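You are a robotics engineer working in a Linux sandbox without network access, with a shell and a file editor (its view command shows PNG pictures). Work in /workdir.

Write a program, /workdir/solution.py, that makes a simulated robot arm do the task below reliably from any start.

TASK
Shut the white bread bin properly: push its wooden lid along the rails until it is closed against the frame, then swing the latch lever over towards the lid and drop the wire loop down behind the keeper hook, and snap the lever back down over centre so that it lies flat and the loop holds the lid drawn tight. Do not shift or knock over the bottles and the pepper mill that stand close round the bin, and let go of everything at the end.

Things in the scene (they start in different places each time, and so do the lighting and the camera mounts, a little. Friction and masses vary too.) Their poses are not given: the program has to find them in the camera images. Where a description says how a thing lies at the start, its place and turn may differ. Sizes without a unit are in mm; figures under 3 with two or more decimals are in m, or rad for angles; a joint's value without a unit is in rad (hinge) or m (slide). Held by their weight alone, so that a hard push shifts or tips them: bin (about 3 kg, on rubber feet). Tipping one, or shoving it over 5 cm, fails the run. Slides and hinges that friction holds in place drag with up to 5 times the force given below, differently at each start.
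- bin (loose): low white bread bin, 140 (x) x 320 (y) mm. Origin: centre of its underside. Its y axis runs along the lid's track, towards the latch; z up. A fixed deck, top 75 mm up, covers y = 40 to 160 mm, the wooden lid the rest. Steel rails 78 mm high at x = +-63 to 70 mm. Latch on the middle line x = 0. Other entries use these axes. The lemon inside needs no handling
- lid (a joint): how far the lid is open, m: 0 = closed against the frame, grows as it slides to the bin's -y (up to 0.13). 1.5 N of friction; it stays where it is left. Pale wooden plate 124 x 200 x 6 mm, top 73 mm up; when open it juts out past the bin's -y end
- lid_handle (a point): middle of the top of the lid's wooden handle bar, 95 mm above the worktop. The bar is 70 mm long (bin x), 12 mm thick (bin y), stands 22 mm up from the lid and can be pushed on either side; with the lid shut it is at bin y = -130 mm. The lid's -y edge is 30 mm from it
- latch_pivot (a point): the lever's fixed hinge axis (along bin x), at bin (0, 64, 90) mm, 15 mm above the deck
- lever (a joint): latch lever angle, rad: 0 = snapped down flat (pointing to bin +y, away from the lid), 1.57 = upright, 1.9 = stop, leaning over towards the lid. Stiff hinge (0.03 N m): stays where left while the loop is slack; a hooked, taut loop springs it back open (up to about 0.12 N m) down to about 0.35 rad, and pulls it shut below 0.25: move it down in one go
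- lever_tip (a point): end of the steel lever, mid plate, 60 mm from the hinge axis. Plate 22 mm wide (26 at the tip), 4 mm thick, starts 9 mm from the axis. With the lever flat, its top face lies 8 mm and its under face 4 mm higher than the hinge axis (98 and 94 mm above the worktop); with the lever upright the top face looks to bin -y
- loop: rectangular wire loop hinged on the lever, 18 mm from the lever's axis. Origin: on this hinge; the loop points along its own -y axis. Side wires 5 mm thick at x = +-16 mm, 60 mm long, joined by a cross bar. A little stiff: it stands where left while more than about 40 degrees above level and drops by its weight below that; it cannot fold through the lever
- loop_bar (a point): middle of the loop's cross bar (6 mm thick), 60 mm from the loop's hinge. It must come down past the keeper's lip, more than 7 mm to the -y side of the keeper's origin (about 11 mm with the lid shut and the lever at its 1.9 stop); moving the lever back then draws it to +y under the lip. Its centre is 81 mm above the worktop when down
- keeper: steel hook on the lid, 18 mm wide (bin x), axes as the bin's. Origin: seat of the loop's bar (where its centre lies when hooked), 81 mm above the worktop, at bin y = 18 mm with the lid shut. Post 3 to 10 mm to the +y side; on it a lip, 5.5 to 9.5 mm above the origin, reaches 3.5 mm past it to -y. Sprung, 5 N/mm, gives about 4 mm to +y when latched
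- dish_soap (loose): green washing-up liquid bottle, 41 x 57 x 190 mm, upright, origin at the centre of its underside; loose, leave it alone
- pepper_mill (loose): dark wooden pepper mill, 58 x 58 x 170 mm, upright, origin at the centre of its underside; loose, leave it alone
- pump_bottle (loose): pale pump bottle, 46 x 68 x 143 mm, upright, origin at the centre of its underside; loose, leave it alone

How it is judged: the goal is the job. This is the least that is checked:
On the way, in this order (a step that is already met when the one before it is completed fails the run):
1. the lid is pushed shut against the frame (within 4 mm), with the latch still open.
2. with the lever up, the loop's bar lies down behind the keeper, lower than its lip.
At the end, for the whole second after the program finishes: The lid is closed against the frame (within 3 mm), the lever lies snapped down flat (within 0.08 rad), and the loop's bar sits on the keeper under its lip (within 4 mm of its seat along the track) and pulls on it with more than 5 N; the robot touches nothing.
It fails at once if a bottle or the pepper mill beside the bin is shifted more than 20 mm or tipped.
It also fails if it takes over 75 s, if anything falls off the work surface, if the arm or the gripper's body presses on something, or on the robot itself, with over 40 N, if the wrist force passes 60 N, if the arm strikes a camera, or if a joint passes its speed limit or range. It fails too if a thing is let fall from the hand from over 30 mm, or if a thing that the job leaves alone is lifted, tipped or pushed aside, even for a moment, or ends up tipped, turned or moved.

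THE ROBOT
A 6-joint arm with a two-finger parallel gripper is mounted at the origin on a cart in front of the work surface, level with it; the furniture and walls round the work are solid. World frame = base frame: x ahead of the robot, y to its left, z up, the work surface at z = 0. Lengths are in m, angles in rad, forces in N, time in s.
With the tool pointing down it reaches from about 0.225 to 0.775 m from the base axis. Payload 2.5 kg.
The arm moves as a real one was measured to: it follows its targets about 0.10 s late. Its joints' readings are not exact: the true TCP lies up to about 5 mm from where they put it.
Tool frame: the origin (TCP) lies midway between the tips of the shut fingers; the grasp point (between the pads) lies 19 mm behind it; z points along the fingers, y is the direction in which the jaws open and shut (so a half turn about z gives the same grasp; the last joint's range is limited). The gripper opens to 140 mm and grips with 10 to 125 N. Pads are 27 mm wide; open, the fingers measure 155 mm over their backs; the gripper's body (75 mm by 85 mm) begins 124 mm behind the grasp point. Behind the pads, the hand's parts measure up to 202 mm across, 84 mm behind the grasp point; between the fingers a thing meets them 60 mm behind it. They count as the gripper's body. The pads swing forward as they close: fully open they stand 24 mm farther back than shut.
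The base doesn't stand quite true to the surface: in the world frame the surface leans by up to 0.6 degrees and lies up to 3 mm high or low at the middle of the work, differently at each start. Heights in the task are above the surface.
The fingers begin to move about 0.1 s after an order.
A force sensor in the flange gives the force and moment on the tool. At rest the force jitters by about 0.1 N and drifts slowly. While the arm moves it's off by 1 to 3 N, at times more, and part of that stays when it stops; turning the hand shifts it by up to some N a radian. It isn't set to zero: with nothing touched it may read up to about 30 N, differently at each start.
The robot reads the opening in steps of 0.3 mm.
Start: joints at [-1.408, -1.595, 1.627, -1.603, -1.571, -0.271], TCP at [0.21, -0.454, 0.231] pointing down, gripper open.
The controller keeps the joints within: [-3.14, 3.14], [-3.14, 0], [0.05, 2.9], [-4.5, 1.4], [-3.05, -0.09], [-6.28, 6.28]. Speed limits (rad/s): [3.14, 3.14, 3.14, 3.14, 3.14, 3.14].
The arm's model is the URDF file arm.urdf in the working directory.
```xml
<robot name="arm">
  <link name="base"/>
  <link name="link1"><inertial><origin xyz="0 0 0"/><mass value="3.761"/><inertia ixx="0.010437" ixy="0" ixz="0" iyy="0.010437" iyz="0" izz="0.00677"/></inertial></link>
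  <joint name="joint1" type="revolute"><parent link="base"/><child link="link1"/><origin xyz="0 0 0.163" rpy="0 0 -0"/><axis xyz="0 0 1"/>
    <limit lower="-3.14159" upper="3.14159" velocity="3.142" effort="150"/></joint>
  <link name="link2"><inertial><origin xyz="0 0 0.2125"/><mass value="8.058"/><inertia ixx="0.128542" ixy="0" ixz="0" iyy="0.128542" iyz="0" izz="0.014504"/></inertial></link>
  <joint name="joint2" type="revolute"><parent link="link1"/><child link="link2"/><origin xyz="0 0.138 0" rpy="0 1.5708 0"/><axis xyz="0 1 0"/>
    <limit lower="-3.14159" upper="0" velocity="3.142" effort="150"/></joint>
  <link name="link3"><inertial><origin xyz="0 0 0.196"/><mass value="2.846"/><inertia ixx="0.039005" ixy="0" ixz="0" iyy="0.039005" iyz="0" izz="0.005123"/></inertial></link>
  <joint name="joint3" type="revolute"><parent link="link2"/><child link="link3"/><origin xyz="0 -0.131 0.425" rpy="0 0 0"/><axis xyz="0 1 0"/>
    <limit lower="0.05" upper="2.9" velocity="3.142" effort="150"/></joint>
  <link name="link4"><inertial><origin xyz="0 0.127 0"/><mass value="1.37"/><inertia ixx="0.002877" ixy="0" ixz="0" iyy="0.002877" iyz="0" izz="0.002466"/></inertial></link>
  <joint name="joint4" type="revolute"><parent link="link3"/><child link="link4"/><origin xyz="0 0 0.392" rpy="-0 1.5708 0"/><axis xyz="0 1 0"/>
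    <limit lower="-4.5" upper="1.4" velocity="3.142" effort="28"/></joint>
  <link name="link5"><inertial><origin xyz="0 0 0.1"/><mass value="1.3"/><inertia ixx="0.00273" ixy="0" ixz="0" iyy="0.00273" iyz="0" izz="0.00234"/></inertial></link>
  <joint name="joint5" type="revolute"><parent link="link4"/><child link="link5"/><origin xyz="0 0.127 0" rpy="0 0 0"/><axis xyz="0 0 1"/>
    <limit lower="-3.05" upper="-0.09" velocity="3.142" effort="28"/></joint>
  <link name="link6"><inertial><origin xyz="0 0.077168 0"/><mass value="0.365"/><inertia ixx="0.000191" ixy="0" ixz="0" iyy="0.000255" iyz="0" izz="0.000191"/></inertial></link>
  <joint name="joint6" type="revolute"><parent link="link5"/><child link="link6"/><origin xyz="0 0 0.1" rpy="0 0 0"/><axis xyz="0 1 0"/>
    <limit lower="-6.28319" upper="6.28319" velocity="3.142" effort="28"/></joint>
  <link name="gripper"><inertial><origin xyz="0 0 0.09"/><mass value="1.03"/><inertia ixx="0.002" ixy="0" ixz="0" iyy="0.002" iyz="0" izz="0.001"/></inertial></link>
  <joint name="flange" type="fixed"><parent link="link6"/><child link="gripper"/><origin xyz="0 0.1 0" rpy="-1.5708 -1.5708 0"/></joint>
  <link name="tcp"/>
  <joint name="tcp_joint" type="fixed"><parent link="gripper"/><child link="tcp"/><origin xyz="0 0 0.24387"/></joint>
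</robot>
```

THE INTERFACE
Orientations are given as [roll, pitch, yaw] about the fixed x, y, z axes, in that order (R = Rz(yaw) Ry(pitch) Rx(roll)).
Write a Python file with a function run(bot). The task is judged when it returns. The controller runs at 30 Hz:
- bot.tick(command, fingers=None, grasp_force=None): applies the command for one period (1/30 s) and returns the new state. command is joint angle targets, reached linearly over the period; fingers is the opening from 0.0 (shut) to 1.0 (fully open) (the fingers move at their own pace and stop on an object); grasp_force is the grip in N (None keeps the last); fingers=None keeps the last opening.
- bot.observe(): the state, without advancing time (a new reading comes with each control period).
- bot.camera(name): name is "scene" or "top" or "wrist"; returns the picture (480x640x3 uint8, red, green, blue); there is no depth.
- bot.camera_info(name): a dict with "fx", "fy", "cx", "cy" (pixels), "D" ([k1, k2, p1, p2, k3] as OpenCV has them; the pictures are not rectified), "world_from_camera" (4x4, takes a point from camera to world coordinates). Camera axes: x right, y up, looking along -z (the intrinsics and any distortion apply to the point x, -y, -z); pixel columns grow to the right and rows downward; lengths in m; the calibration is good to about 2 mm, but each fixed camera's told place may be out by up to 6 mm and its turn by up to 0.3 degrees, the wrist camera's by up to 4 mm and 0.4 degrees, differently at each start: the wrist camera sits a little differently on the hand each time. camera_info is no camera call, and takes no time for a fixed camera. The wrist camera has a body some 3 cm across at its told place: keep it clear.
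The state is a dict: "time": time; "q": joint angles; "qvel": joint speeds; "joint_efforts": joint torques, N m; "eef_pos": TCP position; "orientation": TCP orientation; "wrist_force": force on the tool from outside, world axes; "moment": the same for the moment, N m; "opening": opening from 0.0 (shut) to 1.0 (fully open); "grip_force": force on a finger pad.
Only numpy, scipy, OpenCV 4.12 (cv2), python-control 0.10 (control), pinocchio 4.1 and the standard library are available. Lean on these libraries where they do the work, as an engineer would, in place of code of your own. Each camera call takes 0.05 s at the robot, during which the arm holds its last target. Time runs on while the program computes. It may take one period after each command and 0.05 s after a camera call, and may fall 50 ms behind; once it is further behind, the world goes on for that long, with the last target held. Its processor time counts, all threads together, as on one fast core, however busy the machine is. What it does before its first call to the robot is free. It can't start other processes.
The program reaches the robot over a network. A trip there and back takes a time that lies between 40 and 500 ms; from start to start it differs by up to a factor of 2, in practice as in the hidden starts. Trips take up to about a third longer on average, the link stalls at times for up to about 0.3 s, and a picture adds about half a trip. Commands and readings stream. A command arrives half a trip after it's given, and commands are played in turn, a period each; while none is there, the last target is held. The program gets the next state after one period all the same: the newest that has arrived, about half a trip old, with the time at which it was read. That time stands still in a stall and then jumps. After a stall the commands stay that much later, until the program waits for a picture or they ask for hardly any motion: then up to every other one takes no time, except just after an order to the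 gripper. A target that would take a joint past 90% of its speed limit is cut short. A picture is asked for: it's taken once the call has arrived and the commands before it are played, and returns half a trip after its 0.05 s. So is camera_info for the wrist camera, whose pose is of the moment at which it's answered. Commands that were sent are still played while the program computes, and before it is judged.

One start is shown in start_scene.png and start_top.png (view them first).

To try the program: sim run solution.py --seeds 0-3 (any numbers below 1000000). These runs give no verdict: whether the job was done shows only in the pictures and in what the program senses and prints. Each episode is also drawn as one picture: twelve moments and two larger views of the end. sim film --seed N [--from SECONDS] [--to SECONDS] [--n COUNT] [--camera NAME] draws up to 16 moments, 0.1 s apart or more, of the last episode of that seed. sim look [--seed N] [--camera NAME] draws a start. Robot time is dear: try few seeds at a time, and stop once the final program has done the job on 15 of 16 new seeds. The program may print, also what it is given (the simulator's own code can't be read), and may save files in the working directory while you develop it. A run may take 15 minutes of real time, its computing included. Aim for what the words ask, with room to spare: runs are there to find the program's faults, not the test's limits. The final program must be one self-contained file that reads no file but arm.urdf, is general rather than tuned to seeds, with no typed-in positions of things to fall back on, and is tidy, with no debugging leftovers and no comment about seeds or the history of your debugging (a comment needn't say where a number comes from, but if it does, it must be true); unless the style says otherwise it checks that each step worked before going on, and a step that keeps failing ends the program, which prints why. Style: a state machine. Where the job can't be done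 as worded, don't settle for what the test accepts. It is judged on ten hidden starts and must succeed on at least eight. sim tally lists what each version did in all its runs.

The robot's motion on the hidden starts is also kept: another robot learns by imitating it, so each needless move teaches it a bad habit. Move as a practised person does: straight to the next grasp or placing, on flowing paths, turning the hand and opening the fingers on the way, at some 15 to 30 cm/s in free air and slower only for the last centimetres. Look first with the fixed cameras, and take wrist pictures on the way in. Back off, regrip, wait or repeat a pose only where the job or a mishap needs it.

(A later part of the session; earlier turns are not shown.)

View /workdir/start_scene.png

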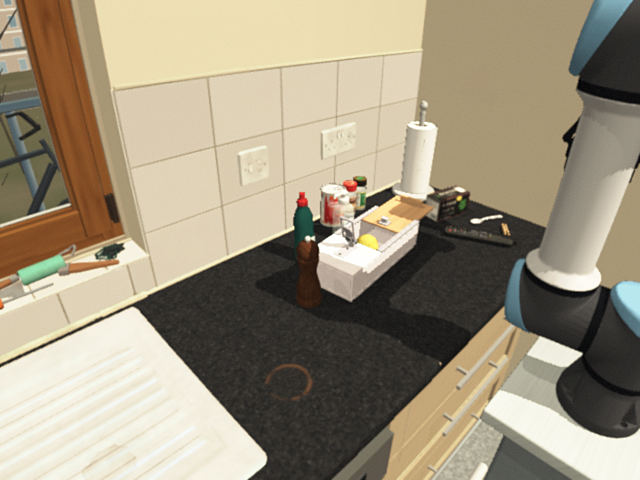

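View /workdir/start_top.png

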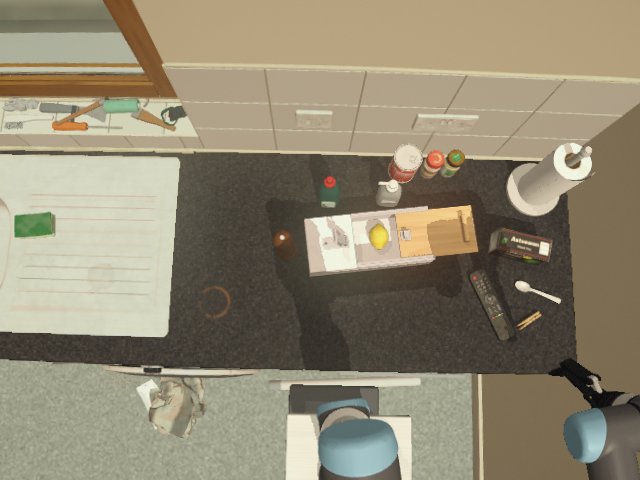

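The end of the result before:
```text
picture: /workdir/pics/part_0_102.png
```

```bash
cd /workdir; sim run solution.py --seeds 104-109 | grep -v -e drawn -e printed
```

```text
seed 104: ran (15.39 s, 0.29 s of it while the program computed)
  peaks (forces smoothed over 0.04 s; joint_speed as a share of its limit): {'wrist_N': 15.54, 'joint_speed': 0.35}
      0.0 s FIND_BIN: bin at (0.610, 0.192) m, turned -0.34 rad, lid open 68 mm
      5.7 s PUSH_LID: the lid met the frame +1.7 mm from the place seen
      7.6 s VIEW_LATCH: lid gap 0.5 mm; the open latch reaches y = 88 mm
     10.7 s HOOK_LOOP: the loop's bar is down, 10.2 mm behind the keeper's seat
     13.1 s CLOSE_LEVER: lever pressed on to its stop, +0.6 mm from the height seen
     13.9 s DONE: the bin is shut and latched
seed 105: ran (15.47 s, 0.29 s of it while the program computed)
  peaks (forces smoothed over 0.04 s; joint_speed as a share of its limit): {'wrist_N': 14.04, 'joint_speed': 0.27}
      0.0 s FIND_BIN: bin at (0.584, 0.119) m, turned 0.00 rad, lid open 93 mm
      5.6 s PUSH_LID: the lid met the frame +0.3 mm from the place seen
      7.5 s VIEW_LATCH: lid gap 0.3 mm; the open latch reaches y = 83 mm
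     10.5 s HOOK_LOOP: the loop's bar is down, 10.0 mm behind the keeper's seat
     13.1 s CLOSE_LEVER: lever pressed on to its stop, -0.6 mm from the height seen
     13.9 s DONE: the bin is shut and latched
seed 106: ran (15.68 s, 0.28 s of it while the program computed)
  peaks (forces smoothed over 0.04 s; joint_speed as a share of its limit): {'wrist_N': 14.29, 'joint_speed': 0.28}
      0.0 s FIND_BIN: bin at (0.593, 0.003) m, turned -0.04 rad, lid open 67 mm
      5.6 s PUSH_LID: the lid met the frame +2.0 mm from the place seen
      7.5 s VIEW_LATCH: lid gap 0.6 mm; the open latch reaches y = 103 mm
     10.8 s HOOK_LOOP: the loop's bar is down, 10.2 mm behind the keeper's seat
     13.4 s CLOSE_LEVER: lever pressed on to its stop, +0.2 mm from the height seen
     14.2 s DONE: the bin is shut and latched
seed 107: ran (15.36 s, 0.31 s of it while the program computed)
  peaks (forces smoothed over 0.04 s; joint_speed as a share of its limit): {'wrist_N': 13.35, 'joint_speed': 0.22}
      0.0 s FIND_BIN: bin at (0.544, -0.016) m, turned 0.21 rad, lid open 115 mm
      5.6 s PUSH_LID: the lid met the frame +1.2 mm from the place seen
      7.5 s VIEW_LATCH: lid gap -0.2 mm; the open latch reaches y = 100 mm
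     10.8 s HOOK_LOOP: the loop's bar is down, 10.8 mm behind the keeper's seat
     13.1 s CLOSE_LEVER: lever pressed on to its stop, +1.0 mm from the height seen
     13.9 s DONE: the bin is shut and latched
seed 108: ran (14.39 s, 0.33 s of it while the program computed)
  peaks (forces smoothed over 0.04 s; joint_speed as a share of its limit): {'wrist_N': 13.75, 'joint_speed': 0.29}
      0.0 s FIND_BIN: bin at (0.634, 0.099) m, turned -0.13 rad, lid open 58 mm
      5.3 s PUSH_LID: the lid met the frame -1.1 mm from the place seen
      7.2 s VIEW_LATCH: lid gap 1.1 mm; the open latch reaches y = 83 mm
     10.2 s HOOK_LOOP: the loop's bar is down, 11.5 mm behind the keeper's seat
     12.1 s CLOSE_LEVER: lever pressed on to its stop, +3.9 mm from the height seen
     12.9 s DONE: the bin is shut and latched
seed 109: ran (15.3 s, 0.32 s of it while the program computed)
  peaks (forces smoothed over 0.04 s; joint_speed as a share of its limit): {'wrist_N': 13.95, 'joint_speed': 0.34}
      0.0 s FIND_BIN: bin at (0.461, 0.208) m, turned -0.15 rad, lid open 58 mm
      5.3 s PUSH_LID: the lid met the frame +1.3 mm from the place seen
      7.3 s VIEW_LATCH: lid gap 0.3 mm; the open latch reaches y = 93 mm
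     10.4 s HOOK_LOOP: the loop's bar is down, 10.2 mm behind the keeper's seat
     13.0 s CLOSE_LEVER: lever pressed on to its stop, -1.0 mm from the height seen
     13.8 s DONE: the bin is shut and latched
6 run
```

```bash
cd /workdir; sim run solution.py --seeds 110-115 | grep -v -e ' drawn, ' -e printed; sim tally | tail -25
python3 - <<'E'
import cv2,glob,numpy as np
r=[]
for s in range(100,116):
    im=cv2.imread(glob.glob(f'pics/film_*_{s}.png')[0])
    w=cv2.resize(im[740:960,220:420],None,fx=1.2,fy=1.2)
    a=cv2.resize(im[85:195,80:210],(156,132));b=cv2.resize(im[535:645,980:1110],(156,132))
    t=np.hstack([w,np.vstack([a,b])]);cv2.putText(t,str(s),(3,15),0,.5,(0,255,255));r.append(t)
cv2.imwrite('m.png',cv2.convertScaleAbs(cv2.resize(np.vstack([np.hstack(r[i:i+4]) for i in range(0,16,4)]),None,fx=1.25,fy=1.25),alpha=1.3))
E
```

View /workdir/m.png

```text
seed 110: ran (16.55 s, 0.28 s of it while the program computed)
  peaks (forces smoothed over 0.04 s; joint_speed as a share of its limit): {'wrist_N': 15.37, 'joint_speed': 0.28}
      0.0 s FIND_BIN: bin at (0.550, 0.148) m, turned 0.00 rad, lid open 110 mm
      6.0 s PUSH_LID: the lid met the frame +1.4 mm from the place seen
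      7.9 s VIEW_LATCH: lid gap 0.8 mm; the open latch reaches y = 103 mm
     11.4 s HOOK_LOOP: the loop's bar is down, 10.2 mm behind the keeper's seat
     14.1 s CLOSE_LEVER: lever pressed on to its stop, -0.7 mm from the height seen
     14.9 s CHECK_LATCHED: lid gap 0.8 mm; the bar has drawn the keeper 3.8 mm
     14.9 s DONE: the bin is shut and latched
seed 111: ran (14.68 s, 0.33 s of it while the program computed)
  peaks (forces smoothed over 0.04 s; joint_speed as a share of its limit): {'wrist_N': 18.25, 'joint_speed': 0.27}
      0.0 s FIND_BIN: bin at (0.431, -0.058) m, turned 0.14 rad, lid open 87 mm
      4.9 s PUSH_LID: the lid met the frame +0.7 mm from the place seen
      6.9 s VIEW_LATCH: lid gap -0.8 mm; the open latch reaches y = 82 mm
      9.9 s HOOK_LOOP: the loop's bar is down, 8.8 mm behind the keeper's seat
     12.4 s CLOSE_LEVER: lever pressed on to its stop, -0.6 mm from the height seen
     13.2 s CHECK_LATCHED: lid gap -0.9 mm; the bar has drawn the keeper 5.0 mm
     13.2 s DONE: the bin is shut and latched
seed 112: ran (14.77 s, 0.3 s of it while the program computed)
  peaks (forces smoothed over 0.04 s; joint_speed as a share of its limit): {'wrist_N': 16.7, 'joint_speed': 0.4}
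      0.0 s FIND_BIN: bin at (0.530, 0.144) m, turned -0.43 rad, lid open 66 mm
      5.2 s PUSH_LID: the lid met the frame +0.9 mm from the place seen
      7.1 s VIEW_LATCH: lid gap 0.7 mm; the open latch reaches y = 86 mm
     10.1 s HOOK_LOOP: the loop's bar is down, 8.0 mm behind the keeper's seat
     12.5 s CLOSE_LEVER: lever pressed on to its stop, -0.5 mm from the height seen
     13.3 s CHECK_LATCHED: lid gap 0.6 mm; the bar has drawn the keeper 3.5 mm
     13.3 s DONE: the bin is shut and latched
seed 113: ran (14.77 s, 0.3 s of it while the program computed)
  peaks (forces smoothed over 0.04 s; joint_speed as a share of its limit): {'wrist_N': 15.35, 'joint_speed': 0.26}
      0.0 s FIND_BIN: bin at (0.489, 0.076) m, turned 0.10 rad, lid open 63 mm
      5.0 s PUSH_LID: the lid met the frame +0.7 mm from the place seen
      7.0 s VIEW_LATCH: lid gap 0.5 mm; the open latch reaches y = 80 mm
      9.9 s HOOK_LOOP: the loop's bar is down, 9.8 mm behind the keeper's seat
     12.4 s CLOSE_LEVER: lever pressed on to its stop, -1.0 mm from the height seen
     13.3 s CHECK_LATCHED: lid gap 0.3 mm; the bar has drawn the keeper 4.0 mm
     13.3 s DONE: the bin is shut and latched
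seed 114: ran (14.94 s, 0.29 s of it while the program computed)
  peaks (forces smoothed over 0.04 s; joint_speed as a share of its limit): {'wrist_N': 16.03, 'joint_speed': 0.24}
      0.0 s FIND_BIN: bin at (0.485, -0.062) m, turned 0.18 rad, lid open 81 mm
      4.9 s PUSH_LID: the lid met the frame +0.2 mm from the place seen
      6.8 s VIEW_LATCH: lid gap 0.0 mm; the open latch reaches y = 116 mm
     10.5 s HOOK_LOOP: the loop's bar is down, 11.5 mm behind the keeper's seat
     12.7 s CLOSE_LEVER: lever pressed on to its stop, +1.9 mm from the height seen
     13.4 s CHECK_LATCHED: lid gap -0.1 mm; the bar has drawn the keeper 4.5 mm
     13.4 s DONE: the bin is shut and latched
seed 115: ran (15.22 s, 0.28 s of it while the program computed)
  peaks (forces smoothed over 0.04 s; joint_speed as a share of its limit): {'wrist_N': 21.41, 'joint_speed': 0.23}
      0.0 s FIND_BIN: bin at (0.408, 0.113) m, turned 0.29 rad, lid open 79 mm
      5.7 s PUSH_LID: the lid met the frame +1.1 mm from the place seen
      7.7 s VIEW_LATCH: lid gap 0.0 mm; the open latch reaches y = 80 mm
     10.7 s HOOK_LOOP: the loop's bar is down, 11.0 mm behind the keeper's seat
     12.8 s CLOSE_LEVER: lever pressed on to its stop, +3.4 mm from the height seen
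     13.6 s CHECK_LATCHED: lid gap 0.1 mm; the bar has drawn the keeper 4.2 mm
     13.6 s DONE: the bin is shut and latched
6 run
version 1, p0.py: 1 runs, on seeds 0; peak wrist force 0 N, highest fall 0 mm, largest shift of a thing to be left alone 4 mm
version 2, p0.py: 7 runs, on seeds 1-7; peak wrist force 0 N, highest fall 0 mm, largest shift of a thing to be left alone 4 mm
version 3, p1.py: 1 runs, on seeds 0; peak wrist force 20 N, highest fall 0 mm, largest shift of a thing to be left alone 2 mm
version 4, p2.py: 6 runs, on seeds 0-1,3,5-7; peak wrist force 21 N, highest fall 0 mm, largest shift of a thing to be left alone 3 mm
version 5, dev.py: 3 runs, on seeds 7-9; peak wrist force 17 N, highest fall 0 mm, largest shift of a thing to be left alone 2 mm
version 6, dev_side.py: 1 runs, on seeds 9; peak wrist force 13 N, highest fall 0 mm, largest shift of a thing to be left alone 3 mm
version 7, dev_fault.py: 2 runs, on seeds 8; peak wrist force 68 N, highest fall 0 mm, largest shift of a thing to be left alone 1 mm
version 8, dev_fault.py: 1 runs, on seeds 7; peak wrist force 11 N, highest fall 0 mm, largest shift of a thing to be left alone 1 mm
version 9, dev_fault2.py: 1 runs, on seeds 8; peak wrist force 17 N, highest fall 0 mm, largest shift of a thing to be left alone 1 mm
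version 10, solution.py as it stands: 16 runs, on seeds 100-115; peak wrist force 21 N, highest fall 0 mm, largest shift of a thing to be left alone 3 mm
```

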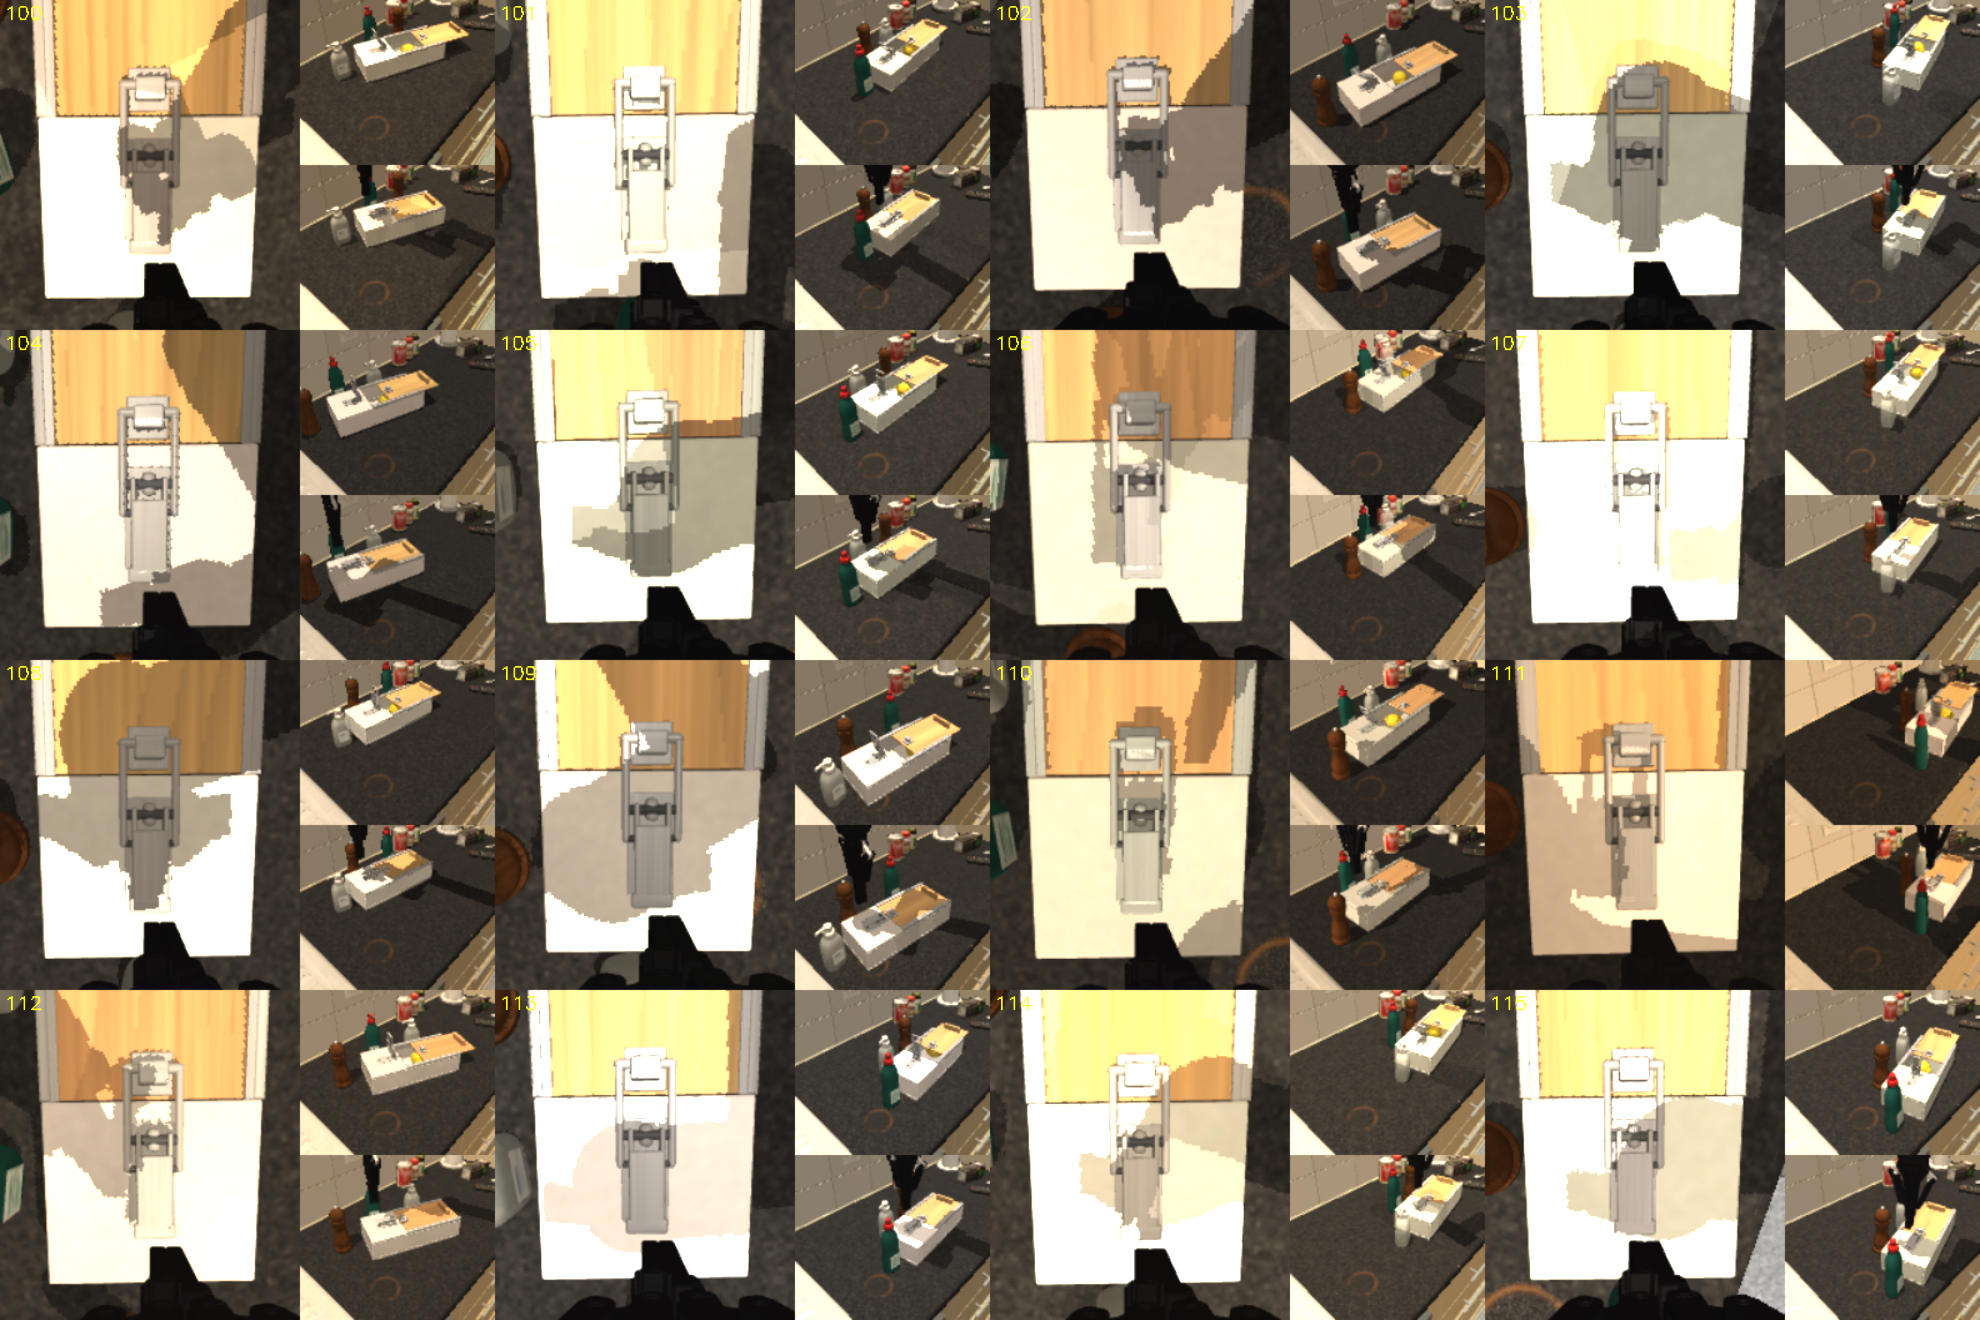

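```bash
cd /workdir; rm -rf d old base.py p0.py p1.py p2.py t1.py t2.py t3.py v.py dev*.py side.pkl m.png g.png s.png __pycache__; ls; grep -n -i -e debug -e seed -e pickle solution.py; sim tally | tail -1
```

```text
arm.urdf
pics
solution.py
start_scene.png
start_top.png
version 10, solution.py as it stands: 16 runs, on seeds 100-115; peak wrist force 21 N, highest fall 0 mm, largest shift of a thing to be left alone 3 mm
```

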